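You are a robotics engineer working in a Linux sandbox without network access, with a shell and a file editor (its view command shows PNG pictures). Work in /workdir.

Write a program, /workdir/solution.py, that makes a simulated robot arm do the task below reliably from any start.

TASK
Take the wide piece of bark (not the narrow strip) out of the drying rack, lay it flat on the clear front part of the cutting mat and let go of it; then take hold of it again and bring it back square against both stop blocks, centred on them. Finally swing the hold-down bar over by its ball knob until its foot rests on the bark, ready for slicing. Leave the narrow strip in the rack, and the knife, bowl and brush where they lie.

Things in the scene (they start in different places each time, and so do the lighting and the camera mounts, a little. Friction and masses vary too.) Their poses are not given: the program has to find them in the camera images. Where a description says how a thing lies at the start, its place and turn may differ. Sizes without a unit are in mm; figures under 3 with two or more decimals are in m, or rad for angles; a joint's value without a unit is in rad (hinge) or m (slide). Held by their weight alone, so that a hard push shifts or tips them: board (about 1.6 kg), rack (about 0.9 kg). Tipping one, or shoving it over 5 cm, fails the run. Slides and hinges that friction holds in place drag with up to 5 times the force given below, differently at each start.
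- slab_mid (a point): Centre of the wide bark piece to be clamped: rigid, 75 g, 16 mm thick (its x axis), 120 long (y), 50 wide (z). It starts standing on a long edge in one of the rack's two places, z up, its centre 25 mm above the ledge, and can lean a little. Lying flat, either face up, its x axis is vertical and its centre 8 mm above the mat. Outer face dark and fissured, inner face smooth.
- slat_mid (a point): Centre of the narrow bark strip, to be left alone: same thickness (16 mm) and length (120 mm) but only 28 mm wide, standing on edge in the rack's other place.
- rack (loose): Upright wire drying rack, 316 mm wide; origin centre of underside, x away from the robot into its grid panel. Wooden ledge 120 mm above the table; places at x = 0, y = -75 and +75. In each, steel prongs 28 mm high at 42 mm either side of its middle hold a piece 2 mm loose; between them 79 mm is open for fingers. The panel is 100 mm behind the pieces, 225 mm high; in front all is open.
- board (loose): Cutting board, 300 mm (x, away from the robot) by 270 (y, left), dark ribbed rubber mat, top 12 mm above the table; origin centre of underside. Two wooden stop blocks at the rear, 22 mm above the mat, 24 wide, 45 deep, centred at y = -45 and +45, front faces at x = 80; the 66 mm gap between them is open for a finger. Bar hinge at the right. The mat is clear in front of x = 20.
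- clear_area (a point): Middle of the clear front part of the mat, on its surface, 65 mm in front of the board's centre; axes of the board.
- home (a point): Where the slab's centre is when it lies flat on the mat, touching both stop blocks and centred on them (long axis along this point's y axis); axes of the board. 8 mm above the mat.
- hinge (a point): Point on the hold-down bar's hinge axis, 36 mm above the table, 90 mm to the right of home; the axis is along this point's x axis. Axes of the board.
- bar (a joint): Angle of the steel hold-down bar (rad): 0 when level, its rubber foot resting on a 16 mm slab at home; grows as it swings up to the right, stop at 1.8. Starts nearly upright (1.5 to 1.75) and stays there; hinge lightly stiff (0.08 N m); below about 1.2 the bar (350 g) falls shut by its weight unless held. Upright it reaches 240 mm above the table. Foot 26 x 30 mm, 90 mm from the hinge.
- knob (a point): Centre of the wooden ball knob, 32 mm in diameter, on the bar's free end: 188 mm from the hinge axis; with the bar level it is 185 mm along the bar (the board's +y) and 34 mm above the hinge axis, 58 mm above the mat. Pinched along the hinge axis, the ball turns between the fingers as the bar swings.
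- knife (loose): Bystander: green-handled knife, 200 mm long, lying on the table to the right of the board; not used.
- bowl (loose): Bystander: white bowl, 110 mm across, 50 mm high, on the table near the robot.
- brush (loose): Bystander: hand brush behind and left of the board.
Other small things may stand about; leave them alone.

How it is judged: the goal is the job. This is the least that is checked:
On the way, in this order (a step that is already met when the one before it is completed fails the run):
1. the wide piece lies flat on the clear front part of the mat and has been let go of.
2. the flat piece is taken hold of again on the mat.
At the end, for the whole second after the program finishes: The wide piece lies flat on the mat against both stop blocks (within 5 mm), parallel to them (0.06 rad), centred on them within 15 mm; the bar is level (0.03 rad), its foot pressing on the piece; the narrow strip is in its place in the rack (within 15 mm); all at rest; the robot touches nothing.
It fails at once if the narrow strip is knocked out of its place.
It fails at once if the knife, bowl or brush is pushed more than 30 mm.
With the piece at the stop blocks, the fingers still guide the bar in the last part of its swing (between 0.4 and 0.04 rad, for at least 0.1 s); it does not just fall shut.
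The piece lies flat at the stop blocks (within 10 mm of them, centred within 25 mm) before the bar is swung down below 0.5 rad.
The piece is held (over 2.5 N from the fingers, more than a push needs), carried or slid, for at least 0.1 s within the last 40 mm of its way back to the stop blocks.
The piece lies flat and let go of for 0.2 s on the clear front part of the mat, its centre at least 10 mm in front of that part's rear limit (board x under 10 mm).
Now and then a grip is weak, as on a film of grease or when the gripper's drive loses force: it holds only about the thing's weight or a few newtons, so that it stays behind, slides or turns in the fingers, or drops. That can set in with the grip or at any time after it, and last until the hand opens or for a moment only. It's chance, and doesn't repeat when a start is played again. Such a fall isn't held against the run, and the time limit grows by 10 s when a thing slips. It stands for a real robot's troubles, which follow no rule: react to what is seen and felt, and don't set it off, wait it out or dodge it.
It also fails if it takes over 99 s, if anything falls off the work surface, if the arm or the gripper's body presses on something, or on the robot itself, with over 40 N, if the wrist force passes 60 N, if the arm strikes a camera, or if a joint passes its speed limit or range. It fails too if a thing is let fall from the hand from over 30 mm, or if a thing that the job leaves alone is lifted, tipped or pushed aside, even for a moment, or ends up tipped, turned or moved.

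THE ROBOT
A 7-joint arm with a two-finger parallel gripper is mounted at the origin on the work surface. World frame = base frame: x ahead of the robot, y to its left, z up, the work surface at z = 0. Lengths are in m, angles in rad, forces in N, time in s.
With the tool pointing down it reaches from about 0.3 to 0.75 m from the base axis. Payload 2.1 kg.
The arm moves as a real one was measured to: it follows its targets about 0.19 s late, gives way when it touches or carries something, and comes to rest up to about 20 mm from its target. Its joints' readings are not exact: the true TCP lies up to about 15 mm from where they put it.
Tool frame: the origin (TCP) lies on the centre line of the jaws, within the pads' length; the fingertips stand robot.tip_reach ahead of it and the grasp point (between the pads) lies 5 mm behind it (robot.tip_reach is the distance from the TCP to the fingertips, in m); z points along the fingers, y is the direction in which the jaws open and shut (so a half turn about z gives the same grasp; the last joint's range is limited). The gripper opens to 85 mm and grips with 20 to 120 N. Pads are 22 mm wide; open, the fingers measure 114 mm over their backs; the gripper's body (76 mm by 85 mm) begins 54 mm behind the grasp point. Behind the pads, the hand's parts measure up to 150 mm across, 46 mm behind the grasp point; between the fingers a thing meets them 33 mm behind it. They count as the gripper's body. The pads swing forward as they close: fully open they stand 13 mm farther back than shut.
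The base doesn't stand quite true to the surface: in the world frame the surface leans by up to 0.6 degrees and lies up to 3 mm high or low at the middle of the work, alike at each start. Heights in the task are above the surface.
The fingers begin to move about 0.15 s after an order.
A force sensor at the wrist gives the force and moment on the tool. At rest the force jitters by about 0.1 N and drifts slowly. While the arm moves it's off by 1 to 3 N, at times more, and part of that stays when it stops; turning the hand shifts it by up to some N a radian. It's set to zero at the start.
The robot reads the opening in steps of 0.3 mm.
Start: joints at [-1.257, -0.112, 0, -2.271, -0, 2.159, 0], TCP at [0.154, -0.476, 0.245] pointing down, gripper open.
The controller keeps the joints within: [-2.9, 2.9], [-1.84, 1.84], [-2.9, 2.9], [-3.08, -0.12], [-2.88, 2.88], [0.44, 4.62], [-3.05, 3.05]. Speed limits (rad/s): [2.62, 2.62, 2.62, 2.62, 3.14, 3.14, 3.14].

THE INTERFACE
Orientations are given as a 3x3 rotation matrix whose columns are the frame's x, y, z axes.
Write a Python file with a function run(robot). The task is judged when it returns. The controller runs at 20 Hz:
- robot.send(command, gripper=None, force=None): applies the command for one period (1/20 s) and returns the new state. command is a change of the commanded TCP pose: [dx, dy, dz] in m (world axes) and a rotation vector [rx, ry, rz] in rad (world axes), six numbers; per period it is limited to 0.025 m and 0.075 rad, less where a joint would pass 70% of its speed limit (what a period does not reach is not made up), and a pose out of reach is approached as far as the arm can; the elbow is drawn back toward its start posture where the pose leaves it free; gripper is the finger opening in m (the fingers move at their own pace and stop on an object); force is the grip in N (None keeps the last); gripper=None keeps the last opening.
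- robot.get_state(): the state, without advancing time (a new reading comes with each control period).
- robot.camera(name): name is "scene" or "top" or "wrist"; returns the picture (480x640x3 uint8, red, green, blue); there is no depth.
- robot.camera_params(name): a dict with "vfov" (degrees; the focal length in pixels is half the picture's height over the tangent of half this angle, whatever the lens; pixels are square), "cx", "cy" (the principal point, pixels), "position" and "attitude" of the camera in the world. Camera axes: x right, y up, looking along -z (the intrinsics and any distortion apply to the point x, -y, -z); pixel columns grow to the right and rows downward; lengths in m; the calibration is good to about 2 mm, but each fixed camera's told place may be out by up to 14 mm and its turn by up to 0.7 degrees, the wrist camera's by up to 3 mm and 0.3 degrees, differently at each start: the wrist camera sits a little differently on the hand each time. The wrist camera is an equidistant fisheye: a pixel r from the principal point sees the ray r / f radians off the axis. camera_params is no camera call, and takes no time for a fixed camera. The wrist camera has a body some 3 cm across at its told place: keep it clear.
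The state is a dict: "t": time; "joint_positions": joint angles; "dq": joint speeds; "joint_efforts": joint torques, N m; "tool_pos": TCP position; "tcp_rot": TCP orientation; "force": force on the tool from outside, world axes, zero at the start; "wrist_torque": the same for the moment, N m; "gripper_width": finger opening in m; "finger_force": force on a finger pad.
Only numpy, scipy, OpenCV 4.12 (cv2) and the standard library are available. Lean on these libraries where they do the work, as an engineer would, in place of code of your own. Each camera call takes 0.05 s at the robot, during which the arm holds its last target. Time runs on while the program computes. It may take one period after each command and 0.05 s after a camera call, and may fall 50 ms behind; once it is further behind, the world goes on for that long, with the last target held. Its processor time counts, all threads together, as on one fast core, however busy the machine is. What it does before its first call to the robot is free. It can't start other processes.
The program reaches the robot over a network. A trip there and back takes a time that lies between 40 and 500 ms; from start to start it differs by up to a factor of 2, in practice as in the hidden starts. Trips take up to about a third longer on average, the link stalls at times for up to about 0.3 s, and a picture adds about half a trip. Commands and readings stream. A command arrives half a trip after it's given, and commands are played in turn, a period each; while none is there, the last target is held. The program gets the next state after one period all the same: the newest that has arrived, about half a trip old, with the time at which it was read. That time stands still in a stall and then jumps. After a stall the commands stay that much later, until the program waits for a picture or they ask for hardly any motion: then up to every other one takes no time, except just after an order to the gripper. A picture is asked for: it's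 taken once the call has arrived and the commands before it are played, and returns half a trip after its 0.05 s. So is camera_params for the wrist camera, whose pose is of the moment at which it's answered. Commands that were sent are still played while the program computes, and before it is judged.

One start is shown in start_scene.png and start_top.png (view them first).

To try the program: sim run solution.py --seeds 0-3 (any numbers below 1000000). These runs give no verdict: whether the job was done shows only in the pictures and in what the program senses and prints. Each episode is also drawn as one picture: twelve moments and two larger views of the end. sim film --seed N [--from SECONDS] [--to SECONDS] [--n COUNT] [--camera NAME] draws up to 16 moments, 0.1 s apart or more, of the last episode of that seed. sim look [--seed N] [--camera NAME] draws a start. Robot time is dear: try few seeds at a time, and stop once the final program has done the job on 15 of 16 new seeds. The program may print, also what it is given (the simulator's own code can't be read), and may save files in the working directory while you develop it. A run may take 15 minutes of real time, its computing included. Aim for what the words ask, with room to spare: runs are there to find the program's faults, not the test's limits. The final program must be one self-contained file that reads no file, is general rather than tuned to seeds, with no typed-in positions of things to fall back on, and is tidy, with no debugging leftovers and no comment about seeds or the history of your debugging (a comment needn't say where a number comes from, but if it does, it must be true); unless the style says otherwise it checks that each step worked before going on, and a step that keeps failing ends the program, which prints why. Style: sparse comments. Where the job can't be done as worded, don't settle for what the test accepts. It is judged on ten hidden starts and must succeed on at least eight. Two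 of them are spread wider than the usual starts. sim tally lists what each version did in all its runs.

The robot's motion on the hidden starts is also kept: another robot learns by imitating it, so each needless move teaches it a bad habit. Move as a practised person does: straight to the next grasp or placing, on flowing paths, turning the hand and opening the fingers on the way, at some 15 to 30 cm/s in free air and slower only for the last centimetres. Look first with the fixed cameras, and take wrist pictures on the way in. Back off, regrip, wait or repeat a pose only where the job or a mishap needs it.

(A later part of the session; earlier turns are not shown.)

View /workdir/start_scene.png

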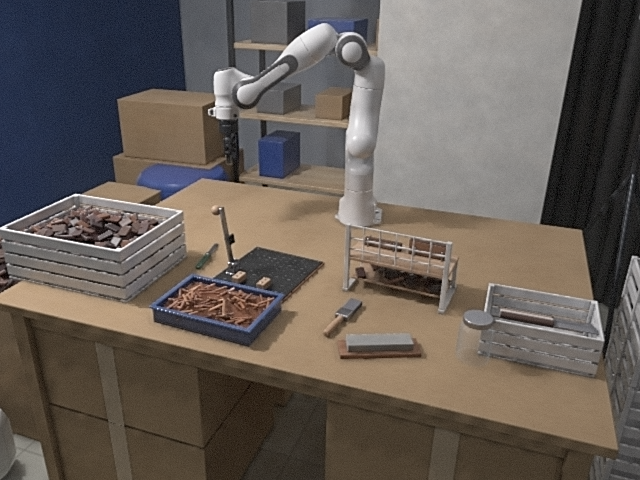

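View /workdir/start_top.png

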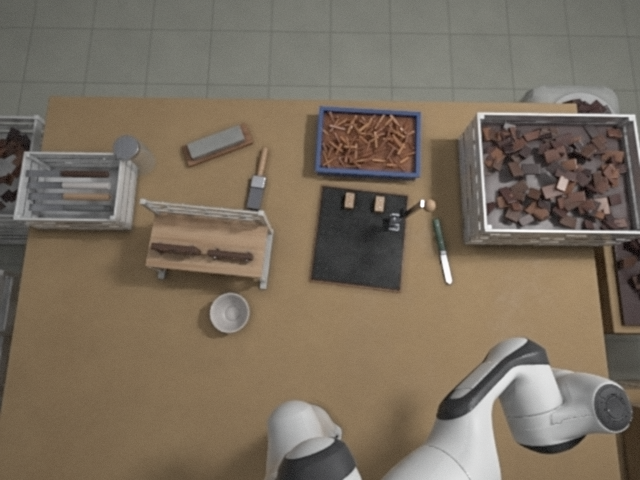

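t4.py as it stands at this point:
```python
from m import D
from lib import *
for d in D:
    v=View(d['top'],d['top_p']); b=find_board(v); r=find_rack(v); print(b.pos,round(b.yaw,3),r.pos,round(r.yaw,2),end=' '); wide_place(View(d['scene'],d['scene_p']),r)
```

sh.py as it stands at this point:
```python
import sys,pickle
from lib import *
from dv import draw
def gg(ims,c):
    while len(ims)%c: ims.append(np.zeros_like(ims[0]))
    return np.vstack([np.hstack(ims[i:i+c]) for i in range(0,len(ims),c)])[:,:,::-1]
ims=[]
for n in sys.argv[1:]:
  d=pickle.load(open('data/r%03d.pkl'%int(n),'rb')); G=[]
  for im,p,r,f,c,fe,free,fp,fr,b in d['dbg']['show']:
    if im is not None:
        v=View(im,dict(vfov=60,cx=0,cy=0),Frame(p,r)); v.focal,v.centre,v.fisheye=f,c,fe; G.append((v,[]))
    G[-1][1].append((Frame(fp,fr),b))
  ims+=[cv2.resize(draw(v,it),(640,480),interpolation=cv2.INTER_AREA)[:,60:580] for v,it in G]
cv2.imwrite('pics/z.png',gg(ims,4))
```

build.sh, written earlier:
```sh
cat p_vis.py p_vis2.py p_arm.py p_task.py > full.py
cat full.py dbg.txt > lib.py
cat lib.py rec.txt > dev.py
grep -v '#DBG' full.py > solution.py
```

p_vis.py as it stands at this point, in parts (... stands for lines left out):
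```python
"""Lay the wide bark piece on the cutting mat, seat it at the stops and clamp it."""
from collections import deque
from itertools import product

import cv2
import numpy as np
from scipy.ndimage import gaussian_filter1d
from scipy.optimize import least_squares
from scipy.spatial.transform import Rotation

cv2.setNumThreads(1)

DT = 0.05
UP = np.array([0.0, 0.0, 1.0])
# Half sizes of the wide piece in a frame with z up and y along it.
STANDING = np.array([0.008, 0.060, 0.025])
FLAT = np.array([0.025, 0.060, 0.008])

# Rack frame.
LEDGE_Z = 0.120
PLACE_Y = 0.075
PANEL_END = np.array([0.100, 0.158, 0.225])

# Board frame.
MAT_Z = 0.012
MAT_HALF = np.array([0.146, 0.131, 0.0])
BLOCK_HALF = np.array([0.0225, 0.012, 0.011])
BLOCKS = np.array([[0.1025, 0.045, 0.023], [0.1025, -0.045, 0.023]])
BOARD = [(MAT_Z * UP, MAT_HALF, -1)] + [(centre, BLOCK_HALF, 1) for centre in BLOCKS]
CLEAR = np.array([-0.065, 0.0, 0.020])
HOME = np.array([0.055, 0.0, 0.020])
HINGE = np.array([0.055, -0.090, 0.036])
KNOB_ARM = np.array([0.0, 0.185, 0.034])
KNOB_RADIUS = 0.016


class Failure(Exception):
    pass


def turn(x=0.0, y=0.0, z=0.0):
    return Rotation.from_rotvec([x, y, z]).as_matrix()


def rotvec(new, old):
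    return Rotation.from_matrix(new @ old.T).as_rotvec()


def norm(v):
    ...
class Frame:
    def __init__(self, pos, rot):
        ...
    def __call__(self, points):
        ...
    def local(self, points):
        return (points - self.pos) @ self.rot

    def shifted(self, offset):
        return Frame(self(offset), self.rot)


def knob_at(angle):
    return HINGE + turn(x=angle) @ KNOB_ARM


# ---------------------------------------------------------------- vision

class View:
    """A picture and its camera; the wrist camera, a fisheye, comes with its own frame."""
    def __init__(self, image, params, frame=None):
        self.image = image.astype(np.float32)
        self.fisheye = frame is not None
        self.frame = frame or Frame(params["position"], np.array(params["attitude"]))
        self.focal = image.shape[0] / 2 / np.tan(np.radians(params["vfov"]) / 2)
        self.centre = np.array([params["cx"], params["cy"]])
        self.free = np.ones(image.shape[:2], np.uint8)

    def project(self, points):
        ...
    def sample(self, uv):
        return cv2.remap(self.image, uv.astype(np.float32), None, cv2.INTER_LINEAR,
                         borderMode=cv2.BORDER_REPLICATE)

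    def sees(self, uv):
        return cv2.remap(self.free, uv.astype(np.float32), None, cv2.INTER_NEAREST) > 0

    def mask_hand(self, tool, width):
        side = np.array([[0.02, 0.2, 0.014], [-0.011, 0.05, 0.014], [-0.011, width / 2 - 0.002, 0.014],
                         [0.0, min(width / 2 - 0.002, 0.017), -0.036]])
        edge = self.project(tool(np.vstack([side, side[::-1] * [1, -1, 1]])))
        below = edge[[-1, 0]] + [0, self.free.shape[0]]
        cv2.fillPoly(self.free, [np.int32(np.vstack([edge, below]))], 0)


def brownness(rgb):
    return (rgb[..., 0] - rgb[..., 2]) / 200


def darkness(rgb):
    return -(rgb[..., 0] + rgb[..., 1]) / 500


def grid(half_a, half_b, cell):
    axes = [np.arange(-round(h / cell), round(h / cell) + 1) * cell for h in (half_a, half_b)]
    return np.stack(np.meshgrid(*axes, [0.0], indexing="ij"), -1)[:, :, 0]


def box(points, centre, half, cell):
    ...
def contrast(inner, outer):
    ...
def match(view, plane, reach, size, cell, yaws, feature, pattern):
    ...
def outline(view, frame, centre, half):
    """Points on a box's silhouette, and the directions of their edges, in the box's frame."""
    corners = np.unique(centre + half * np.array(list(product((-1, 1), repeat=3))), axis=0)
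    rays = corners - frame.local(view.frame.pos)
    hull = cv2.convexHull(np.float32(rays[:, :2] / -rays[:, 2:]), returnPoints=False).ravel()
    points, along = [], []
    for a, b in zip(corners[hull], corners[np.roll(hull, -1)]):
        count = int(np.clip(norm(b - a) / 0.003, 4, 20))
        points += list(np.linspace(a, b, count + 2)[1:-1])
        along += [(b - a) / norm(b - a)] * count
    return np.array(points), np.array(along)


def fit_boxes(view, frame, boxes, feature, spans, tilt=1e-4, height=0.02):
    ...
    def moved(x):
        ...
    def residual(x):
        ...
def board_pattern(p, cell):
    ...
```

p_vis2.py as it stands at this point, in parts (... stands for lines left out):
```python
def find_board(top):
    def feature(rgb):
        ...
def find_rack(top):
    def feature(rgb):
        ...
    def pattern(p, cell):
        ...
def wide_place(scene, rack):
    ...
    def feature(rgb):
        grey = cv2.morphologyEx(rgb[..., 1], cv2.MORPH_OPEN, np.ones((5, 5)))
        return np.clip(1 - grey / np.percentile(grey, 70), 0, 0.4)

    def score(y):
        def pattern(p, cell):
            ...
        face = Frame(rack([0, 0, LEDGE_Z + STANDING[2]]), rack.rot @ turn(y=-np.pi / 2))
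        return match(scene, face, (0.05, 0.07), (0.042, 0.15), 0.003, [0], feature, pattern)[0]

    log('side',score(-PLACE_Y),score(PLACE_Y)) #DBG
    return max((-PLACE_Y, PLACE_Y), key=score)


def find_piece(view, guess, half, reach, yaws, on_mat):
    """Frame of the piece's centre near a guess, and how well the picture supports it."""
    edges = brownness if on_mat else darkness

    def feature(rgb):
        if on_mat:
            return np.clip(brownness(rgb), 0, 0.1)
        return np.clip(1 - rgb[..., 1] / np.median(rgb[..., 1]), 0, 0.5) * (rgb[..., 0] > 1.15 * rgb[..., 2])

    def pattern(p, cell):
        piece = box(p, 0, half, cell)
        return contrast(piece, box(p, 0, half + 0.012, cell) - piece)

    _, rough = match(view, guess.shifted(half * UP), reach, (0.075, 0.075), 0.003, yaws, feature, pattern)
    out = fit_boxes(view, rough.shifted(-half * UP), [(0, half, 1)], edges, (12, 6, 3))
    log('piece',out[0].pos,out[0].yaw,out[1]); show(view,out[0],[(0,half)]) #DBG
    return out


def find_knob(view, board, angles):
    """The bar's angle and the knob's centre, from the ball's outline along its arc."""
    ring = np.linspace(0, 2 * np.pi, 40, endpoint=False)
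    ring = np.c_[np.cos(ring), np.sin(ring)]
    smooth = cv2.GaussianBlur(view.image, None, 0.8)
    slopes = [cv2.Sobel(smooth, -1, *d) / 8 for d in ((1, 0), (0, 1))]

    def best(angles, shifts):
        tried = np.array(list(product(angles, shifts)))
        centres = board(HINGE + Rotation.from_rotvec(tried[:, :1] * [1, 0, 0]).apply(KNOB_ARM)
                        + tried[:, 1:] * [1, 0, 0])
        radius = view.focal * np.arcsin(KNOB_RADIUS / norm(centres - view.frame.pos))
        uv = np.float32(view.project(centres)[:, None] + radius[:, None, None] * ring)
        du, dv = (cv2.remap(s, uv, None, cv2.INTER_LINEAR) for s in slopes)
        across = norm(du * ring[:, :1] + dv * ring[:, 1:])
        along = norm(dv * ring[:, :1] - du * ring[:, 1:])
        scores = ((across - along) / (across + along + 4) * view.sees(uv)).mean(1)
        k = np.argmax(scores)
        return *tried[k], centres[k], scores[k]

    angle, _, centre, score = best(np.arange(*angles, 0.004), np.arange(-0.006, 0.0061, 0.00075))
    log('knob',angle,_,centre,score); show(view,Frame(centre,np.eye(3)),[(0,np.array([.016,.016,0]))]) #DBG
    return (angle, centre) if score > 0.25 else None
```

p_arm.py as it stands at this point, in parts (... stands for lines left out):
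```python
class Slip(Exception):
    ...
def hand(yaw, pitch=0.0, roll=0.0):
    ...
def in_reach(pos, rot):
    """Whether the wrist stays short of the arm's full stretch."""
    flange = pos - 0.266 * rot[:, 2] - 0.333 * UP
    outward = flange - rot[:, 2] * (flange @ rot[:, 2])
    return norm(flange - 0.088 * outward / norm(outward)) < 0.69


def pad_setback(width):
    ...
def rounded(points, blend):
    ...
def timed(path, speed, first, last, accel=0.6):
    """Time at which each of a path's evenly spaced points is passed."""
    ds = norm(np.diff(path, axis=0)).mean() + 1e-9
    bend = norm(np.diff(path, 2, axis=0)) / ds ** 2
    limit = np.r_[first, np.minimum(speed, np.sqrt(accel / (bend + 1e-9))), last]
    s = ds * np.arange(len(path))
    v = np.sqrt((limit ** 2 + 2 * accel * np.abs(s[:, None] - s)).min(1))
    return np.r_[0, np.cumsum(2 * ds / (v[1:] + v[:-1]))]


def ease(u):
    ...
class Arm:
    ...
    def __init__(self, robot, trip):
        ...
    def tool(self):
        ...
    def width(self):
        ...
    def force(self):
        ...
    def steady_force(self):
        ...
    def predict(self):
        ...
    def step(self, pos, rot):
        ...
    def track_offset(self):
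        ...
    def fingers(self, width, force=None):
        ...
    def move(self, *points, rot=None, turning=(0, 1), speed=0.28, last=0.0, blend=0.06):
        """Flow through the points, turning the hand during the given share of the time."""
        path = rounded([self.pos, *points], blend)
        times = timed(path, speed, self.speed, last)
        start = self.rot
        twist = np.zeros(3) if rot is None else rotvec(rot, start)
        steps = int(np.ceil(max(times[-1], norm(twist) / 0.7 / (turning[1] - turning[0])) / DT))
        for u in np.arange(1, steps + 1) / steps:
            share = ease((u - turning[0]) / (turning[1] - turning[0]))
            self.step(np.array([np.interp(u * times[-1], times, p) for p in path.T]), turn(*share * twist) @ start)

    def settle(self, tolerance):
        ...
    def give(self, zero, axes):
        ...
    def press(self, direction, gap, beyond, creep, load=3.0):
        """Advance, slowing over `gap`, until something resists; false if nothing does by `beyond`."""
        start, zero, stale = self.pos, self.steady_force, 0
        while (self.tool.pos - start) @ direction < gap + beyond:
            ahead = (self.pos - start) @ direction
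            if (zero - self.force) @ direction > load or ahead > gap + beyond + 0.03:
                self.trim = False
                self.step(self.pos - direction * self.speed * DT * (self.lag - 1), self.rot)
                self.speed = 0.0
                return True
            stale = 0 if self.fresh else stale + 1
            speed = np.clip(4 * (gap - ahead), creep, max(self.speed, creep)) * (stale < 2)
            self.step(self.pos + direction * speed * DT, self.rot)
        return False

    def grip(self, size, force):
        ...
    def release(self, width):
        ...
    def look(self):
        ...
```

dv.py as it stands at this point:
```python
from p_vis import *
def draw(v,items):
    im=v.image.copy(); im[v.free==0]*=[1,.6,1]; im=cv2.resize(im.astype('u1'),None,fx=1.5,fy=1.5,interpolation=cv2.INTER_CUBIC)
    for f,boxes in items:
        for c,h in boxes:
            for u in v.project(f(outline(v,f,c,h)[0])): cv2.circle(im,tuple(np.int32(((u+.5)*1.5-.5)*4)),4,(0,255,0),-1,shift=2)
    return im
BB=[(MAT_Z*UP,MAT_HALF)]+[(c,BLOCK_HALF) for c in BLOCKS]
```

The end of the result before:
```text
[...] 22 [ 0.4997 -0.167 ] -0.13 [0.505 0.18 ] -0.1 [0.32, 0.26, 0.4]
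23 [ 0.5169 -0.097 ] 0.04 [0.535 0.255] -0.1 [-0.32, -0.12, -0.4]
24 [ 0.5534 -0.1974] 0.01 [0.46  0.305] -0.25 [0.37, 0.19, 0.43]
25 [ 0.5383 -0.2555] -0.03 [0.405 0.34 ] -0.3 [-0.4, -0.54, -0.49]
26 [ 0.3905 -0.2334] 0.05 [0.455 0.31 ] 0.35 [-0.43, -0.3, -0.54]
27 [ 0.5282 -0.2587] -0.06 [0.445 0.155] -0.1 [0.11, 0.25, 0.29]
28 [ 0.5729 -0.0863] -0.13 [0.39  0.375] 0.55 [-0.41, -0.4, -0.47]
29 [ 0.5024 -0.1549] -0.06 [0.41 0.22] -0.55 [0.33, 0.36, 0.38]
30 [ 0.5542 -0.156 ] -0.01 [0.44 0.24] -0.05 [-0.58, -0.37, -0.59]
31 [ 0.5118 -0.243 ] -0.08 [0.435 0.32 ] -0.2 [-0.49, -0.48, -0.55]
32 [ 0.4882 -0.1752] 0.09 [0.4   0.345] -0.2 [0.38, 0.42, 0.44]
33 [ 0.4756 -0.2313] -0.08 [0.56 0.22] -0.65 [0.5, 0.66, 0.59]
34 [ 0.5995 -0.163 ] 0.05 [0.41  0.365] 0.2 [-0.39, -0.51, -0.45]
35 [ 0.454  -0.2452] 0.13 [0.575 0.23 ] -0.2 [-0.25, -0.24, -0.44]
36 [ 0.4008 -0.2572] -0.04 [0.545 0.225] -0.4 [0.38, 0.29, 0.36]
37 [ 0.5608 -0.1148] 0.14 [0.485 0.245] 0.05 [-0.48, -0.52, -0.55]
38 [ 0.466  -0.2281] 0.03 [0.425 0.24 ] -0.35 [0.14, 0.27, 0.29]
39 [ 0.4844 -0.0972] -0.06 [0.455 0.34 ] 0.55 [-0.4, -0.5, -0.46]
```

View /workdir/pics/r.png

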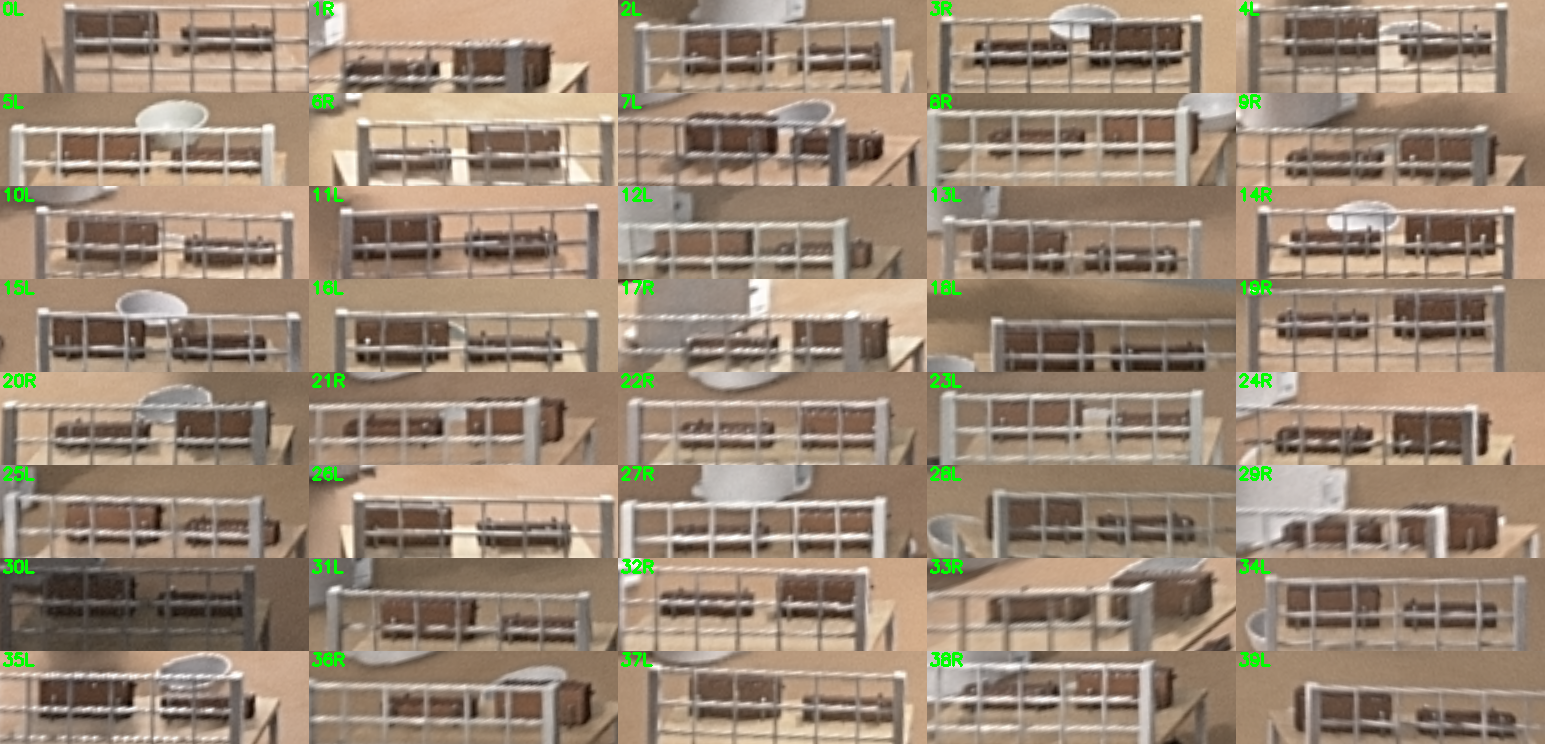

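```bash
cd /workdir; python3 - <<'E'
s=open('p_vis.py').read()
s=s.replace("from collections import deque\n","from collections import deque, namedtuple\n")
s=s.replace("from scipy.ndimage","from scipy.interpolate import CubicHermiteSpline\nfrom scipy.ndimage")
s=s.replace("PANEL_END = np.array([0.100, 0.158, 0.225])\n","RACK_SOLIDS = [([-0.05, -0.158, 0.0], [0.11, 0.158, LEDGE_Z]), ([0.093, -0.158, 0.0], [0.11, 0.158, 0.225])]\n")
s=s.replace("KNOB_RADIUS = 0.016\n","""KNOB_RADIUS = 0.016
BAR_OPEN = 1.63
BOARD_SOLIDS = [(c - BLOCK_HALF, c + BLOCK_HALF) for c in BLOCKS] + [([0.035, -0.18, 0.0], [0.075, -0.072, 0.24])]

Piece = namedtuple("Piece", "frame half support")
""")
s=s.replace("        self.image = image.astype(np.float32)\n","        self.image = image * np.float32(200 / np.percentile(image[::8, ::8, 0], 85))\n")
s=s.replace('''class Failure(Exception):
    pass
''','''class Failure(Exception):
    """The job cannot go on."""


class Slip(Exception):
    """The fingers missed or lost what they should hold."""
''')
s=s.replace('''def knob_at(angle):
    return HINGE + turn(x=angle) @ KNOB_ARM
''','''def knob_at(angle):
    return HINGE + Rotation.from_rotvec(np.multiply.outer(angle, [1, 0, 0])).apply(KNOB_ARM)
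''')
s=s.replace('''def grid(half_a''','''def barkness(rgb):
    """High where the colour is both browner than the mat and darker than wood."""
    brown = 8 * brownness(rgb) - 0.1
    dark = (135 - rgb[..., 1]) / 50
    return 0.3 * np.clip(np.minimum(brown, dark), 0, 1)


def grid(half_a''')
open('p_vis.py','w').write(s)

s=open('p_vis2.py').read()
s=s.replace('''        grey = cv2.morphologyEx(rgb[..., 1], cv2.MORPH_OPEN, np.ones((5, 5)))
        return np.clip(1 - grey / np.percentile(grey, 70), 0, 0.4)
''','''        wire = np.ones((5, 5))
        grey = cv2.morphologyEx(rgb[..., 1], cv2.MORPH_OPEN, wire)
        rgb = cv2.GaussianBlur(rgb, None, 1)
        red = cv2.morphologyEx(rgb @ [1, -2, 1] / (rgb[..., 0] + 10), cv2.MORPH_CLOSE, wire)
        return np.clip(1 - grey / np.percentile(grey, 70), 0, 0.4) + 4 * np.clip(red - np.median(red), 0, 0.1)
''')
a=s.index("def find_piece"); b=s.index("def find_knob")
s=s[:a]+'''def find_piece(view, guess, half, reach, yaws, edges):
    """The wide piece, standing or flat according to `half`, within `reach` of a guess at its centre."""
    def feature(rgb):
        return np.clip(brownness(rgb), 0, 0.1) if edges is brownness else barkness(rgb)

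    def pattern(p, cell):
        piece = box(p, 0, half, cell)
        return contrast(piece, box(p, 0, half + 0.012, cell) - piece)

    _, rough = match(view, guess.shifted(half * UP), (reach, reach), (0.076, 0.076), 0.004, yaws, feature, pattern)
    frame, support = fit_boxes(view, rough.shifted(-half * UP), [(0, half, 1)], edges, (12, 6, 3))
    log('piece',half[0],edges.__name__,guess.pos[2],frame.pos,frame.yaw,support,_); show(view,frame,[(0,half)]) #DBG
    return Piece(frame, half, support)


'''+s[b:]
a=s.index("def find_knob")
s=s[:a]+'''def find_knob(view, board, near):
    """The bar's angle and the knob's centre, from the ball's outline along its arc; None if not seen."""
    angles, shifts = np.array(list(product(near + np.arange(-0.3, 0.3, 0.004), np.linspace(-0.006, 0.006, 17)))).T
    centres = board(knob_at(angles) + np.outer(shifts, [1, 0, 0]))
    radius = view.focal * np.arcsin(KNOB_RADIUS / norm(centres - view.frame.pos))
    around = np.linspace(0, 2 * np.pi, 40, endpoint=False)
    cos, sin = np.cos(around)[:, None], np.sin(around)[:, None]
    uv = np.float32(view.project(centres)[:, None] + radius[:, None, None] * np.hstack([cos, sin]))
    smooth = cv2.GaussianBlur(view.image, None, 0.8)
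    du, dv = (cv2.remap(cv2.Sobel(smooth, -1, *d) / 8, uv, None, cv2.INTER_LINEAR) for d in ((1, 0), (0, 1)))
    across, along = norm(du * cos + dv * sin), norm(dv * cos - du * sin)
    scores = ((across - along) / (across + along + 4) * view.sees(uv)).mean(1)
    k = np.argmax(scores)
    log('knob',angles[k],shifts[k],centres[k],scores[k],scores[norm(centres-centres[k])>.008].max()); show(view,Frame(centres[k],np.eye(3)),[(0,np.array([.016,.016,0]))]) #DBG
    return (angles[k], centres[k]) if scores[k] > 0.25 else None
'''
open('p_vis2.py','w').write(s)
E
cat > p_arm.py <<'E'


# ---------------------------------------------------------------- motion

# Link length, offset and twist (modified Denavit-Hartenberg), and the TCP's distance from the last joint.
LINKS = [(0, 0.333, 0), (0, 0, -1), (0, 0.316, 1), (0.0825, 0, 1), (-0.0825, 0.384, -1), (0, 0, 1), (0.088, 0, 1)]
TOOL_LENGTH = 0.2664
# Angle by which friction makes each joint trail its target.
TRAIL = np.array([0.007, 0.0065, 0.007, 0.006, 0.011, 0.009, 0.018])


def kinematics(joints):
    """The TCP's frame and Jacobian."""
    pos, rot, origins, axes = np.zeros(3), np.eye(3), [], []
    for (length, offset, twist), angle in zip(LINKS, joints):
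        pos = pos + length * rot[:, 0]
        rot = rot @ turn(x=twist * np.pi / 2) @ turn(z=angle)
        pos = pos + offset * rot[:, 2]
        origins.append(pos)
        axes.append(rot[:, 2])
    pos = pos + TOOL_LENGTH * rot[:, 2]
    return Frame(pos, rot), np.hstack([np.cross(axes, pos - origins), axes]).T


def hand(yaw, roll=0.0):
    """Pointing down with the jaws along the turned x axis; roll leans the hand toward -y."""
    return turn(z=yaw) @ turn(x=roll) @ np.array([[0, -1, 0], [-1, 0, 0], [0, 0, -1.0]])


def usable_yaws(frame):
    """Of a grasp's two half turns, those the last joint allows, the nearer to the usual first."""
    bearing = np.arctan2(frame.pos[1], frame.pos[0])
    yaws = sorted(frame.yaw + np.pi * np.arange(-2, 3), key=abs)
    return [yaw for yaw in yaws if -0.6 < bearing + np.pi / 2 - yaw < 2.9]


def in_reach(tool):
    """Whether the wrist stays short of the arm's full stretch."""
    axis = tool.rot[:, 2]
    last = tool.pos - TOOL_LENGTH * axis - LINKS[0][1] * UP
    outward = last - axis * (last @ axis)
    return norm(last - LINKS[-1][0] * outward / norm(outward)) < 0.69


def clearance(tool, width, frame, solids):
    """Least gap between boxes and the hand, taken as spheres, over its last 6 cm of approach."""
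    spheres = np.array([[0, s * y, z, r] for s in (-1, 1) for y, z, r in
                        [(width / 2 + 0.005, 0.0, 0.011), (width / 2 + 0.012, -0.025, 0.015), (0.055, -0.055, 0.02)]]
                       + [[0, 0, -0.10, 0.045], [0, 0, -0.16, 0.045], [-0.067, 0.005, -0.129, 0.02]])
    centres = frame.local(tool(spheres[:, :3] - np.multiply.outer([0, 0.03, 0.06], UP)[:, None]))
    return min((norm(centres - np.clip(centres, low, high)) - spheres[:, 3]).min() for low, high in solids)


def rounded(points, blend):
    """Evenly spaced points along a polyline whose corners are rounded."""
    path = [points[0]]
    u = np.linspace(0, 1, 60)[:, None]
    for a, b, c in zip(points, points[1:], points[2:]):
        enter, leave = (b + (p - b) * min(0.5, blend / (norm(p - b) + 1e-9)) for p in (a, c))
        path += list((1 - u) ** 2 * enter + 2 * u * (1 - u) * b + u ** 2 * leave)
    path = np.array(path + [points[-1]])
    s = np.r_[0, np.cumsum(norm(np.diff(path, axis=0)) + 1e-9)]
    return interpolate(np.linspace(0, s[-1], int(s[-1] / 0.004) + 4), s, path)


def timed(path, speed, first, last, accel=0.65):
    """Time at which each of a path's evenly spaced points is passed."""
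    ds = norm(np.diff(path, axis=0)).mean() + 1e-9
    bend = norm(np.diff(path, 2, axis=0)) / ds ** 2
    limit = np.r_[first, np.minimum(speed, np.sqrt(accel / (bend + 1e-9))), last]
    s = ds * np.arange(len(path))
    v = np.sqrt((limit ** 2 + 2 * accel * np.abs(s[:, None] - s)).min(1))
    return np.r_[0, np.cumsum(2 * ds / (v[1:] + v[:-1]))]


def interpolate(x, known, points):
    return np.transpose([np.interp(x, known, p) for p in points.T])


def ease(u):
    u = np.clip(u, 0, 1)
    return u * u * (3 - 2 * u)


class Arm:
    """Streams poses to the robot, making up for joint friction and for the offset that remains."""

    def __init__(self, robot, trip):
        self.robot, self.trip = robot, trip
        self.lag = round(trip / DT) + 3
        self.lens = robot.camera_params("wrist")
        self.forces = deque(maxlen=6)
        self.read(robot.get_state())
        tool = self.tool
        self.mount = Frame(tool.local(self.lens["position"]), tool.rot.T @ self.lens["attitude"])
        self.pos, self.rot, self.speed = tool.pos, tool.rot, 0.0
        self.aim = self.sent = tool
        self.expected = deque([tool] * (self.lag + 3), self.lag + 3)
        self.heading = np.zeros(7)
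        self.offset = np.zeros(6)
        self.fresh = self.free = True
        self.order = {}
        self.held = None

    def read(self, state):
        self.state, self.width = state, state["gripper_width"]
        self.tool, self.jacobian = kinematics(state["joint_positions"])
        self.velocity = self.jacobian @ state["dq"]
        self.forces.append(state["force"])
        self.force = np.mean(list(self.forces)[-2:], axis=0)
        self.steady_force = np.median(self.forces, axis=0)

    def step(self, pos, rot):
        change = np.r_[pos - self.pos, rotvec(rot, self.rot)]
        self.pos, self.rot, self.speed = pos, rot, norm(change[:3]) / DT
        joints = self.state["dq"] * DT + np.linalg.pinv(self.jacobian, 0.01) @ (change - self.velocity * DT)
        self.heading = np.clip(self.heading + joints / 0.004, -1, 1)
        lead = self.jacobian @ (TRAIL * self.heading)
        self.aim = Frame(pos - self.offset[:3], turn(*-self.offset[3:]) @ rot)
        shift = self.aim.pos + lead[:3] - self.sent.pos
        twist = rotvec(turn(*lead[3:]) @ self.aim.rot, self.sent.rot)
        shift *= min(1, 0.024 / (norm(shift) + 1e-12))
        twist *= min(1, 0.07 / (norm(twist) + 1e-12))
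        state = self.robot.send(np.r_[shift, twist], **self.order)
        self.order = {}
        self.sent = Frame(self.sent.pos + shift, turn(*twist) @ self.sent.rot)
        self.predict()
        self.fresh = state["t"] > self.state["t"]
        if self.fresh:
            self.read(state)
            self.track_offset()
        trace(self) #DBG
        if self.held and abs(self.width - self.held) > 0.005:
            raise Slip

    def hold(self):
        self.step(self.pos, self.rot)

    def predict(self):
        last = self.expected[-1]
        self.expected.append(Frame(last.pos + 0.35 * (self.aim.pos - last.pos),
                                   turn(*0.35 * rotvec(self.aim.rot, last.rot)) @ last.rot))

    def track_offset(self):
        """Compare the hand with where it is expected, allowing for an uncertain delay."""
        errors = np.array([np.r_[self.tool.pos - p.pos, rotvec(self.tool.rot, p.rot)]
                           for p in list(self.expected)[:5]]) - self.offset
        error = errors[np.argmin(norm(errors * np.repeat([1, 0.15], 3)))]
        gain = 0.2 / (1 + (norm(self.velocity[:3]) / 0.12) ** 2 + (norm(self.velocity[3:]) / 0.3) ** 2)
        self.offset += gain * error * np.repeat([self.free, 0.6], 3)

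    def rebase(self):
        """Take the place where contact has stopped the hand as the intended one."""
        self.offset[:3] += self.tool.pos - self.pos
        self.pos, self.speed = self.tool.pos, 0.0

    def move(self, *points, rot=None, turning=(0, 1), speed=0.28, last=0.0, blend=0.06):
        """Flow through the points, turning the hand during the given share of the time."""
        self.free = True
        path = rounded([self.pos, *points], blend)
        times = timed(path, speed, self.speed, last)
        start = self.rot
        twist = np.zeros(3) if rot is None else rotvec(rot, start)
        steps = int(np.ceil(max(times[-1], norm(twist) / 0.7 / (turning[1] - turning[0])) / DT))
        for u in np.arange(1, steps + 1) / steps:
            share = ease((u - turning[0]) / (turning[1] - turning[0]))
            self.step(interpolate(u * times[-1], times, path), turn(*share * twist) @ start)

    def arrive(self, tolerance):
        """Let the hand catch up, to within a tolerance along each of its axes."""
        for _ in range(self.lag + 16):
            if (np.abs(self.tool.local(self.pos)) < tolerance).all():
                return
            self.hold()

    def give(self, zero, axes):
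        """Give way along the axes to a force that differs from `zero`."""
        load = np.asarray(axes) @ (self.force - zero)
        self.offset[:3] -= self.fresh * 1e-4 * (load - np.clip(load, -1, 1)) @ axes

    def press(self, direction, gap, beyond, creep, load=3.0):
        """Advance, slowing over `gap`, until something resists; false if nothing does by `beyond`."""
        start, zero, stale = self.pos, self.steady_force, 0
        while (self.tool.pos - start) @ direction < gap + beyond:
            ahead, pace = (self.pos - start) @ direction, norm(self.velocity[:3])
            if pace > 0.06:
                zero = self.steady_force
            if (zero - self.force) @ direction > load + 20 * pace or ahead > gap + beyond + 0.03:
                self.free = False
                self.offset[:3] += direction * self.speed * DT * (self.lag - 1)
                self.rebase()
                return True
            stale = 0 if self.fresh else stale + 1
            if stale < 2:
                speed = np.clip(5 * (gap - ahead), creep, max(self.speed, creep))
            self.step(self.pos + direction * speed * DT * (stale < 2), self.rot)
        return False

    def fingers(self, width, force=None):
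        self.order = {"gripper": width, "force": force}
        self.held = None

    def grip(self, size, force):
        """Close the fingers on a thing of this size, letting the hand centre itself on it."""
        zero, opening = self.steady_force, self.width
        self.fingers(0.0, force)
        for _ in range(self.lag + 20):
            before = self.width
            self.free = self.free and self.width > size + 0.015
            if not self.free:
                self.give(zero, [self.rot[:, 1]])
            self.hold()
            if self.fresh and before - self.width < 0.001 and self.width < opening - 0.003 and (
                    self.state["finger_force"] > force / 2 or self.width < size - 0.004):
                break
        log('grip',self.width,self.state['finger_force'],self.force-zero,self.tool.local(self.pos)) #DBG
        self.rebase()
        if abs(self.width - size) > 0.004 or not self.firm():
            raise Slip
        self.held = self.width

    def firm(self):
        return self.state["finger_force"] > 8

    def release(self, width):
        clear = min(self.width + 0.006, width - 0.002)
        self.fingers(width)
        for _ in range(self.lag + 20):
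            if self.width > clear:
                return
            self.hold()

    def look(self):
        """A wrist picture, taken as the hand slows down, with the camera's pose at that moment."""
        for _ in range(self.lag + 10):
            self.hold()
            if self.fresh and norm(self.velocity * np.repeat([1, 0.25], 3)) < 0.1 and norm(self.tool.pos - self.pos) < 0.025:
                break
        before = self.state
        image = self.robot.camera("wrist")
        self.read(self.robot.get_state())
        for _ in range(self.lag):
            self.predict()
        tool = self.tool
        taken = self.state["t"] - DT - self.trip / 2
        if taken > before["t"]:
            times, joints, rates = ([s[key] for s in (before, self.state)] for key in ("t", "joint_positions", "dq"))
            tool, _ = kinematics(CubicHermiteSpline(times, joints, rates)(taken))
        log('look',before['t'],self.state['t'],tool.pos-self.tool.pos) #DBG
        view = View(image, self.lens, Frame(tool(self.mount.pos), tool.rot @ self.mount.rot))
        view.mask_hand(tool, self.width)
        return view
E
cat > p_task.py <<'E'


# ---------------------------------------------------------------- task

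SAFE_Z = 0.28  # TCP height at which a carried piece clears the rack's panel
ANY_YAW = np.arange(-np.pi / 2, np.pi / 2, 0.13)


class Job:
    def __init__(self, robot):
        top = View(robot.camera("top"), robot.camera_params("top"))
        asked = robot.get_state()["t"]
        scene = View(robot.camera("scene"), robot.camera_params("scene"))
        self.arm = Arm(robot, trip=np.clip((robot.get_state()["t"] - asked - DT) / 1.5, 0.04, 0.5))
        self.tip_reach = robot.tip_reach
        self.board = find_board(top)
        self.rack = find_rack(top)
        self.place = wide_place(scene, self.rack)
        log('board',self.board.pos,self.board.yaw,'rack',self.rack.pos,self.rack.yaw,self.place,'trip',self.arm.trip) #DBG

    # Looking.

    def look_in_rack(self):
        """Go to the wide piece; should it seem too low to be the wide one, compare it with the other."""
        arm, seen = self.arm, {}
        arm.fingers(0.06)
        for place in (self.place, -self.place):
            guess = self.rack.shifted([0, place, LEDGE_Z + STANDING[2]])
            rot = hand(usable_yaws(guess)[0])
            above = guess.pos + 0.115 * UP + 0.015 * rot[:, 0]
            middle = (arm.pos + above) / 2
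            if not seen:
                middle = np.r_[middle[:2] * max(1, 0.47 / norm(middle[:2])), SAFE_Z + 0.03]
            arm.move(middle, above, rot=rot, blend=0.4)
            piece = find_piece(arm.look(), guess, STANDING, 0.048, [-0.08, 0, 0.08], darkness)
            if piece.support > 0.5:
                seen[place] = piece
                if piece.frame.pos[2] > guess.pos[2] - 0.014:
                    break
        if not seen:
            raise Failure("the wrist camera finds no piece in the rack")
        self.place = max(seen, key=lambda y: seen[y].frame.pos[2])
        self.rack = seen[self.place].frame.shifted([0, -self.place, -LEDGE_Z - STANDING[2]])
        return seen[self.place]

    def measure_board(self, view):
        board, support = fit_boxes(view, self.board, BOARD, brownness, (40, 20, 8, 3), tilt=0.015)
        log('board',board.pos,Rotation.from_matrix(board.rot).as_rotvec(),support); show(view,board,[b[:2] for b in BOARD]) #DBG
        return board if support > 0.5 else None

    def look_on_mat(self, spot):
        """Rise a little over a spot on the board, and measure the board and the piece from close by."""
        arm = self.arm
        above = self.board([spot[0], spot[1], 0.095])
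        arm.move(np.r_[arm.pos[:2], max(arm.pos[2], 0.075)], above, rot=hand(self.board.yaw), turning=(0.1, 1))
        view = arm.look()
        board = self.measure_board(view)
        if board is None:
            return self.search(above)
        level = turn(z=board.yaw)
        self.board = Frame(board(HOME / 2) - level @ HOME / 2, level)
        piece = find_piece(view, board.shifted(spot), FLAT, 0.04, ANY_YAW, brownness)
        log('rel',board.local(piece.frame.pos),self.board.local(piece.frame.pos)) #DBG
        if piece.support > 0.7 and abs(board.local(piece.frame.pos)[2] - HOME[2]) < 0.008:
            return piece._replace(frame=Frame(piece.frame.pos, turn(z=piece.frame.yaw)))
        return self.search(above)

    def search(self, near):
        """Find a piece that got away, on the ledge, the mat or the table, from above where it was lost."""
        arm = self.arm
        strip = self.rack([0, -self.place, LEDGE_Z])
        for spot in (near, self.rack([0, self.place, 0]), (self.rack.pos + self.board.pos) / 2, self.board.pos):
            above = Frame(np.r_[spot[:2], SAFE_Z], turn(z=self.board.yaw))
            arm.move(np.r_[arm.pos[:2], SAFE_Z], above.pos, rot=hand(usable_yaws(above)[0]), turning=(0.3, 1))
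            view = arm.look()
            view.hide(self.rack, [0, -self.place, LEDGE_Z + 0.014], [0.011, 0.062, 0.015])
            found = []
            for floor, half in product((MAT_Z / 2, LEDGE_Z), (FLAT, STANDING)):
                guess = Frame(np.r_[spot[:2], floor + half[2]], np.eye(3))
                piece = find_piece(view, guess, half, 0.2 - floor / 2, ANY_YAW, barkness)
                on_rack = (np.abs(self.rack.local(piece.frame.pos)[:2] - [0.03, 0]) < [0.08, 0.16]).all()
                if on_rack == (floor == LEDGE_Z) and -0.02 < piece.frame.pos[2] - guess.pos[2] < 0.035:
                    found.append(piece)
            piece = max(found, key=lambda p: p.support, default=None)
            if piece and piece.support > 0.6:
                return piece
        raise Failure("the wide piece is lost")

    def look_at_knob(self, angle):
        """From above the knob at about this angle: the knob, and the piece if it is not at home."""
        arm = self.arm
        tool = self.knob_grasp(angle)
        above = tool([0, 0, -0.075])
        arm.move(np.r_[arm.pos[:2], max(above[2] + 0.01, arm.pos[2] + 0.04)], above, rot=tool.rot,
                 turning=(0.4, 1), blend=0.12)
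        view = arm.look()
        board = self.measure_board(view)
        if board is None:
            raise Failure("the wrist camera does not find the board")
        piece = find_piece(view, board.shifted(HOME), FLAT, 0.012, [0], brownness)
        off, skew = board.local(piece.frame.pos) - HOME, piece.frame.yaw - board.yaw
        log('rel',off,skew) #DBG
        seated = piece.support > 0.6 and abs(off[0]) < 0.0035 and abs(off[1]) < 0.011 and abs(skew) < 0.04
        return find_knob(view, board, angle), seated

    # The piece.

    def plan_grasp(self, piece, width):
        """A grasp clear of rack, blocks and bar: the piece's frame and, in it, the tool's."""
        if piece.half is STANDING:
            height, shifts, rolls = piece.half[2] - 0.01, [0], [0]
        else:
            # The tips end 4 mm above the ground; at this width the pads stand 3.5 mm back.
            height = self.tip_reach - 0.0035 + 0.004 - piece.half[2]
            shifts, rolls = [0, 0.015, -0.015, 0.035, -0.035], [0, 0.3, -0.3, 0.6, -0.6]
        for roll, yaw, shift in product(rolls, usable_yaws(piece.frame), shifts):
            frame = Frame(piece.frame.pos, turn(z=yaw))
            grasp = Frame([0, shift, height + 0.005 * abs(roll)], hand(0, roll))
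            tool = Frame(frame(grasp.pos), frame.rot @ grasp.rot)
            if min(clearance(tool, width, self.rack, RACK_SOLIDS), clearance(tool, width, self.board, BOARD_SOLIDS)) > 0:
                return tool, grasp
        raise Failure("the piece lies where the hand does not fit")

    def take(self, piece):
        arm = self.arm
        size = 2 * piece.half[0]
        width = size + 0.026 if piece.half is FLAT else size + 0.04
        tool, grasp = self.plan_grasp(piece, width)
        arm.fingers(width)
        if norm((tool.pos - arm.pos)[:2]) > 0.06 or norm(rotvec(tool.rot, arm.rot)) > 0.5:
            arm.move(np.r_[tool([0, 0, -0.06])[:2], arm.pos[2]], tool([0, 0, -0.06]), rot=tool.rot, turning=(0, 0.6))
        arm.move(tool([0, 0, -0.04]), tool.pos, rot=tool.rot, turning=(0, 0.6), speed=0.16)
        arm.arrive([0.008, 0.003, 0.005] if piece.half is STANDING else [0.005, 0.006, 0.003])
        arm.grip(size, 40 if piece.half is STANDING else 30)
        return grasp

    def lower_onto_mat(self, frame, grasp):
        """Carry the piece until it touches the mat, at about the given frame."""
        arm = self.arm
        touch = frame(grasp.pos)
        z = 0.1 if (np.abs(self.board.local(arm.pos)[:2]) < 0.07).all() else SAFE_Z
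        arm.move(np.r_[arm.pos[:2], z], np.r_[touch[:2], z], touch + 0.035 * UP, rot=frame.rot @ grasp.rot,
                 turning=(0.25, 0.95), last=0.1, blend=0.11)
        if not arm.press(-UP, 0.03, 0.035, 0.03):
            raise Failure("the piece does not meet the mat")
        log('touch',arm.tool.pos-touch,arm.force,arm.steady_force) #DBG
        early = arm.pos[2] - touch[2]
        if early > 0.015:
            # It has slid or turned in the fingers: let the mat set it right in a lighter grip.
            arm.order = {"gripper": 0.0, "force": 20}
            arm.press(-UP, early, 0.0, 0.02, load=10)

    def lay(self, grasp):
        """Stand the piece on the mat, leaning past its balance, and let it down on the opening finger."""
        arm, board = self.arm, self.board
        edge = board([CLEAR[0] - FLAT[0], 0.005, MAT_Z])
        for lean in (0.62, 0.55, 0.48):
            rot = board.rot @ turn(y=lean)
            frame = Frame(edge + rot @ (STANDING * [-1, 0, 1]), rot)
            if in_reach(Frame(frame(grasp.pos), rot @ grasp.rot)):
                break
        self.lower_onto_mat(frame, grasp)
        start, width = arm.pos, arm.width
        for u in np.linspace(0, 1, 14)[1:]:
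            arm.fingers(width + u * (0.085 - width))
            arm.step(start + ease(u) * board.rot @ [0.012, 0, 0.002], arm.rot)
        arm.release(0.072)
        arm.fingers(0.085)

    def set_down(self, grasp):
        self.lower_onto_mat(self.board.shifted(CLEAR), grasp)
        self.arm.release(0.076)

    def seat(self, grasp):
        """Carry the flat piece, just off the mat, against both stop blocks and let go."""
        arm, board = self.arm, self.board
        x, y, z = board.local(arm.pos) + 0.004 * UP
        lined_up, near = board([HOME[0] - 0.04, grasp.pos[1], z]), board([HOME[0] - 0.015, grasp.pos[1], z])
        first = board([x + 0.003, y, z]) if x < HOME[0] - 0.05 else board([x - 0.02, y, z])
        arm.move(first, lined_up, near, rot=hand(board.yaw), turning=(0, 0.7), speed=0.17, last=0.07)
        touched = arm.press(board.rot[:, 0], 0.014, 0.012, 0.015)
        log('stops',touched,board.local(arm.tool.pos),arm.force,arm.steady_force,arm.tool.rot[:,1]@board.rot[:,1]) #DBG
        if not arm.firm():
            raise Slip
        arm.step(arm.pos - 0.003 * UP, arm.rot)
        arm.release(0.068)

    def bring_piece_home(self):
        """Returns the knob as seen once the piece is checked to lie at the stops."""
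        arm = self.arm
        piece, laid = self.look_in_rack(), False
        for _ in range(7):
            x, y, z = spot = self.board.local(piece.frame.pos)
            on_mat = piece.half is FLAT and abs(x) < 0.11 and abs(y) < 0.07 and z < 0.04
            laid = laid or (on_mat and x < -0.015)
            try:
                grasp = self.take(piece)
                if piece.half is STANDING:
                    self.lay(grasp)
                elif laid and on_mat and abs(grasp.pos[1]) < 0.02 and np.allclose(grasp.rot, hand(0)):
                    self.seat(grasp)
                    knob, seated = self.look_at_knob(BAR_OPEN)
                    if seated:
                        return knob
                    print("The piece is not square at the stops; taking hold again.")
                    arm.move(self.board([HOME[0], 0, SAFE_Z + 0.02]), self.board([HOME[0] - 0.03, 0, 0.2]), last=0.2)
                    piece = self.look_on_mat(HOME - [0.03, 0, 0])
                    continue
                else:
                    self.set_down(grasp)
                piece = self.look_on_mat(CLEAR)
            except Slip:
                print("The piece slipped; looking for it.")
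                lost = arm.tool.pos
                arm.release(0.076)
                piece = self.look_on_mat(np.r_[self.board.local(lost)[:2], HOME[2]]) if on_mat else self.search(lost)
        raise Failure("the piece could not be brought to the stop blocks")

    # The bar.

    def knob_grasp(self, angle):
        """The hand at the knob: upright, unless reach or the rack asks for a lean about the hinge's axis."""
        for roll in np.array([0, 0.15, 0.3, 0.45]) * (-1 if angle > 0.8 else 1):
            rot = hand(self.board.yaw, roll)
            tool = Frame(self.board(knob_at(angle)) + 0.005 * rot[:, 2], rot)
            if in_reach(Frame(tool([0, 0, -0.075]), rot)) if angle > 0.8 else clearance(tool, 0.06, self.rack, RACK_SOLIDS) > 0.02:
                break
        return tool

    def swing(self, start, end, last):
        """Follow the knob's arc, giving way to the hinge; the mismatch at the start fades out."""
        arm, board = self.arm, self.board
        shares = np.linspace(0, 1, 60)
        angles = start + (end - start) * shares
        rot, twist = arm.rot, rotvec(self.knob_grasp(end).rot, arm.rot)
        path = board(knob_at(angles)) + 0.005 * Rotation.from_rotvec(np.outer(ease(shares), twist)).apply(rot[:, 2])
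        path += np.outer(1 - shares, arm.pos - path[0])
        times = timed(path, 0.17, 0.0, last)
        zero = arm.steady_force
        for t in np.arange(DT, times[-1] + DT, DT):
            radial = arm.tool.pos - board(HINGE)
            arm.give(zero, [board.rot[:, 0], radial / norm(radial)])
            arm.step(interpolate(t, times, path), turn(*ease(np.interp(t, times, shares)) * twist) @ rot)

    def lower_bar(self, angle, knob):
        arm = self.arm
        rot = self.knob_grasp(angle).rot
        arm.move(knob - 0.035 * rot[:, 2], knob + 0.005 * rot[:, 2], rot=rot, turning=(0, 0.6), speed=0.16)
        arm.arrive([0.004, 0.004, 0.005])
        arm.grip(2 * KNOB_RADIUS, 30)
        if angle < 0.45:
            # It fell shut: lift it, to set it down under control.
            self.swing(angle, 0.45, 0.0)
            angle = 0.45
        self.swing(angle, 0.13, 0.09)
        way = self.board.rot @ (knob_at(0) - knob_at(0.13))
        touched = arm.press(way / norm(way), norm(way) - 0.002, 0.025, 0.025)
        log('shut',touched,self.board.local(arm.tool.pos)-knob_at(0),arm.force,arm.steady_force,arm.offset) #DBG

    def clamp(self, found):
        arm, angle = self.arm, BAR_OPEN
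        for _ in range(5):
            guided = False
            if found is None:
                angle = 0.0 if angle else BAR_OPEN
            else:
                try:
                    self.lower_bar(*found)
                    angle, guided = 0.0, True
                except Slip:
                    print("The knob slipped; looking for it.")
                    _, y, z = self.board.local(arm.tool.pos) - HINGE
                    reached = np.arctan2(z, y) - np.arctan2(KNOB_ARM[2], KNOB_ARM[1])
                    angle, guided = (min(reached + 0.2, BAR_OPEN) if reached > 1.0 else 0.0), found[0] > 0.45 > 2 * reached
                arm.release(0.068)
            found, seated = self.look_at_knob(angle)
            if guided and found and abs(found[0]) < 0.12:
                if not seated:
                    raise Failure("the bar is down, but the piece is no longer square at the stops")
                return
        raise Failure("the bar could not be swung down")


def run(robot):
    try:
        job = Job(robot)
        job.clamp(job.bring_piece_home())
        print("Done: the piece lies at the stops under the bar.")
    except Failure as reason:
        print("Stopped:", reason)
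E
python3 - <<'E'
s=open('p_vis.py').read()
s=s.replace('''    def mask_hand(''','''    def hide(self, frame, centre, half):
        """Leave a box out of the search."""
        corners = self.project(frame(box_corners(centre, half)))
        cv2.fillConvexPoly(self.free, cv2.convexHull(np.int32(corners)), 0)

    def mask_hand(''')
s=s.replace("    corners = np.unique(centre + half * np.array(list(product((-1, 1), repeat=3))), axis=0)\n","    corners = box_corners(centre, half)\n")
s=s.replace("def knob_at(","def box_corners(centre, half):\n    return np.unique(centre + half * np.array(list(product((-1, 1), repeat=3))), axis=0)\n\n\ndef knob_at(")
open('p_vis.py','w').write(s)
s=open('p_task.py').read()
s=s.replace("        strip = self.rack([0, -self.place, LEDGE_Z])\n","")
open('p_task.py','w').write(s)
E
sed -i 's/a.trim/a.free/; s/v.image.astype(.u1.)/np.clip(v.image,0,255).astype("u1")/' dbg.txt; sed -i "s/im=v.image.copy()/im=np.clip(v.image,0,255)/" dv.py; sh build.sh; python3 t4.py | awk '{print $(NF-1)-$NF}' | tr '\n' ' '; sim run dev.py --seeds 0 && python3 sh.py 2
```

View /workdir/pics/z.png

```text
0.1894 -0.1013 0.2302 -0.2163 0.2133 0.1756 -0.2095 0.1868 -0.0877 -0.1591 0.2302 0.2112 0.11 0.198 -0.2286 0.1654 0.248 -0.0372 0.1919 -0.2494 -0.1258 -0.1028 -0.1297 0.1268 -0.167 0.2164 0.176 -0.0683 0.1997 -0.1591 0.1834 0.274 -0.193 -0.1749 0.2235 0.1272 -0.1431 0.2103 -0.1002 0.2002 seed 0: ran (27.89 s, 0.19 s of it while the program computed)
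  peaks (forces smoothed over 0.04 s; joint_speed as a share of its limit): {'wrist_N': 9.26, 'joint_speed': 0.4}
  printed:
    0.00 side 0.41 0.222
    0.00 board [ 0.5059 -0.2543  0.    ] -0.1506 rack [0.46  0.335 0.   ] 0.4 -0.075 trip 0.1278
    4.23 look 4.2333 4.4917 [-0.0028  0.0005  0.0011]
    4.23 piece 0.008 darkness 0.145 [0.4895 0.2675 0.1439] 0.409 0.94 0.1921
    6.25 grip 0.0153 41.4531 [-0.6027 -0.7117 -0.8548] [ 0.0013  0.0032 -0.0021]
    10.69 touch [-0.0014 -0.0005 -0.0014] [ 1.2209 -1.6504  0.7825] [ 1.6482 -1.0145 -1.6812]
    12.73 look 12.7333 13.0417 [ 0.0007 -0.0017  0.0003]
    12.73 board [ 0.5031 -0.2648  0.0045] [-0.0192  0.001  -0.1371] 0.9208
    12.73 piece 0.025 brownness 0.0245 [ 0.4453 -0.2366  0.0213] -0.1232 0.9583 0.0741
    12.73 rel [-0.0611  0.0196  0.0173] [-0.0611  0.0198  0.0168]
    14.99 grip 0.0491 32.5318 [-0.1477  0.1437 -0.6077] [-0.0006  0.0002  0.0026]
    16.40 stops True [0.0517 0.0016 0.0285] [-0.6326 -0.333   0.8662] [ 1.2408 -0.9773  0.7089] -0.017
    19.08 look 19.0833 19.3917 [-0.0033 -0.0023 -0.0012]
    19.08 board [ 0.4948 -0.2742  0.0001] [-0.0343  0.0064 -0.1483] 0.9713
    19.08 piece 0.025 brownness 0.0198 [ 0.5494 -0.2762  0.0157] -0.1473 0.8293 0.0601
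    19.08 rel [-0.0008  0.0055 -0.0039] 0.0011
    19.08 knob 1.81 -0.003 [ 0.5235 -0.4398  0.2132] 0.5696 0.243
    21.16 grip 0.0301 29.7815 [ 1.9299  0.8531 -3.4606] [-0.0014  0.0031 -0.0045]
    24.35 shut True [-0.0022  0.0053 -0.0038] [ 4.0089 -0.7682  4.0194] [ 5.5371 -0.0868 -0.6157] [ 0.0007  0.0003 -0.0009  0.0017  0.0107  0.0117]
    26.06 look 26.0583 26.4667 [0.0007 0.0006 0.0019]
    26.06 board [ 0.5078 -0.2671  0.009 ] [-0.0515  0.0003 -0.0973] 0.9873
    26.06 piece 0.025 brownness 0.0291 [ 0.5618 -0.2697  0.0267] -0.0827 0.6909 0.0186
    26.06 rel [-0.001   0.0018 -0.0023] 0.0146
    26.06 knob 0.016 -0.0023 [ 0.5697 -0.1746  0.0772] 0.8246 0.4653
    Done: the piece lies at the stops under the bar.
    saved data/r002.pkl
seed 0 drawn, picture: /workdir/pics/film_43_0.png
1 run
```

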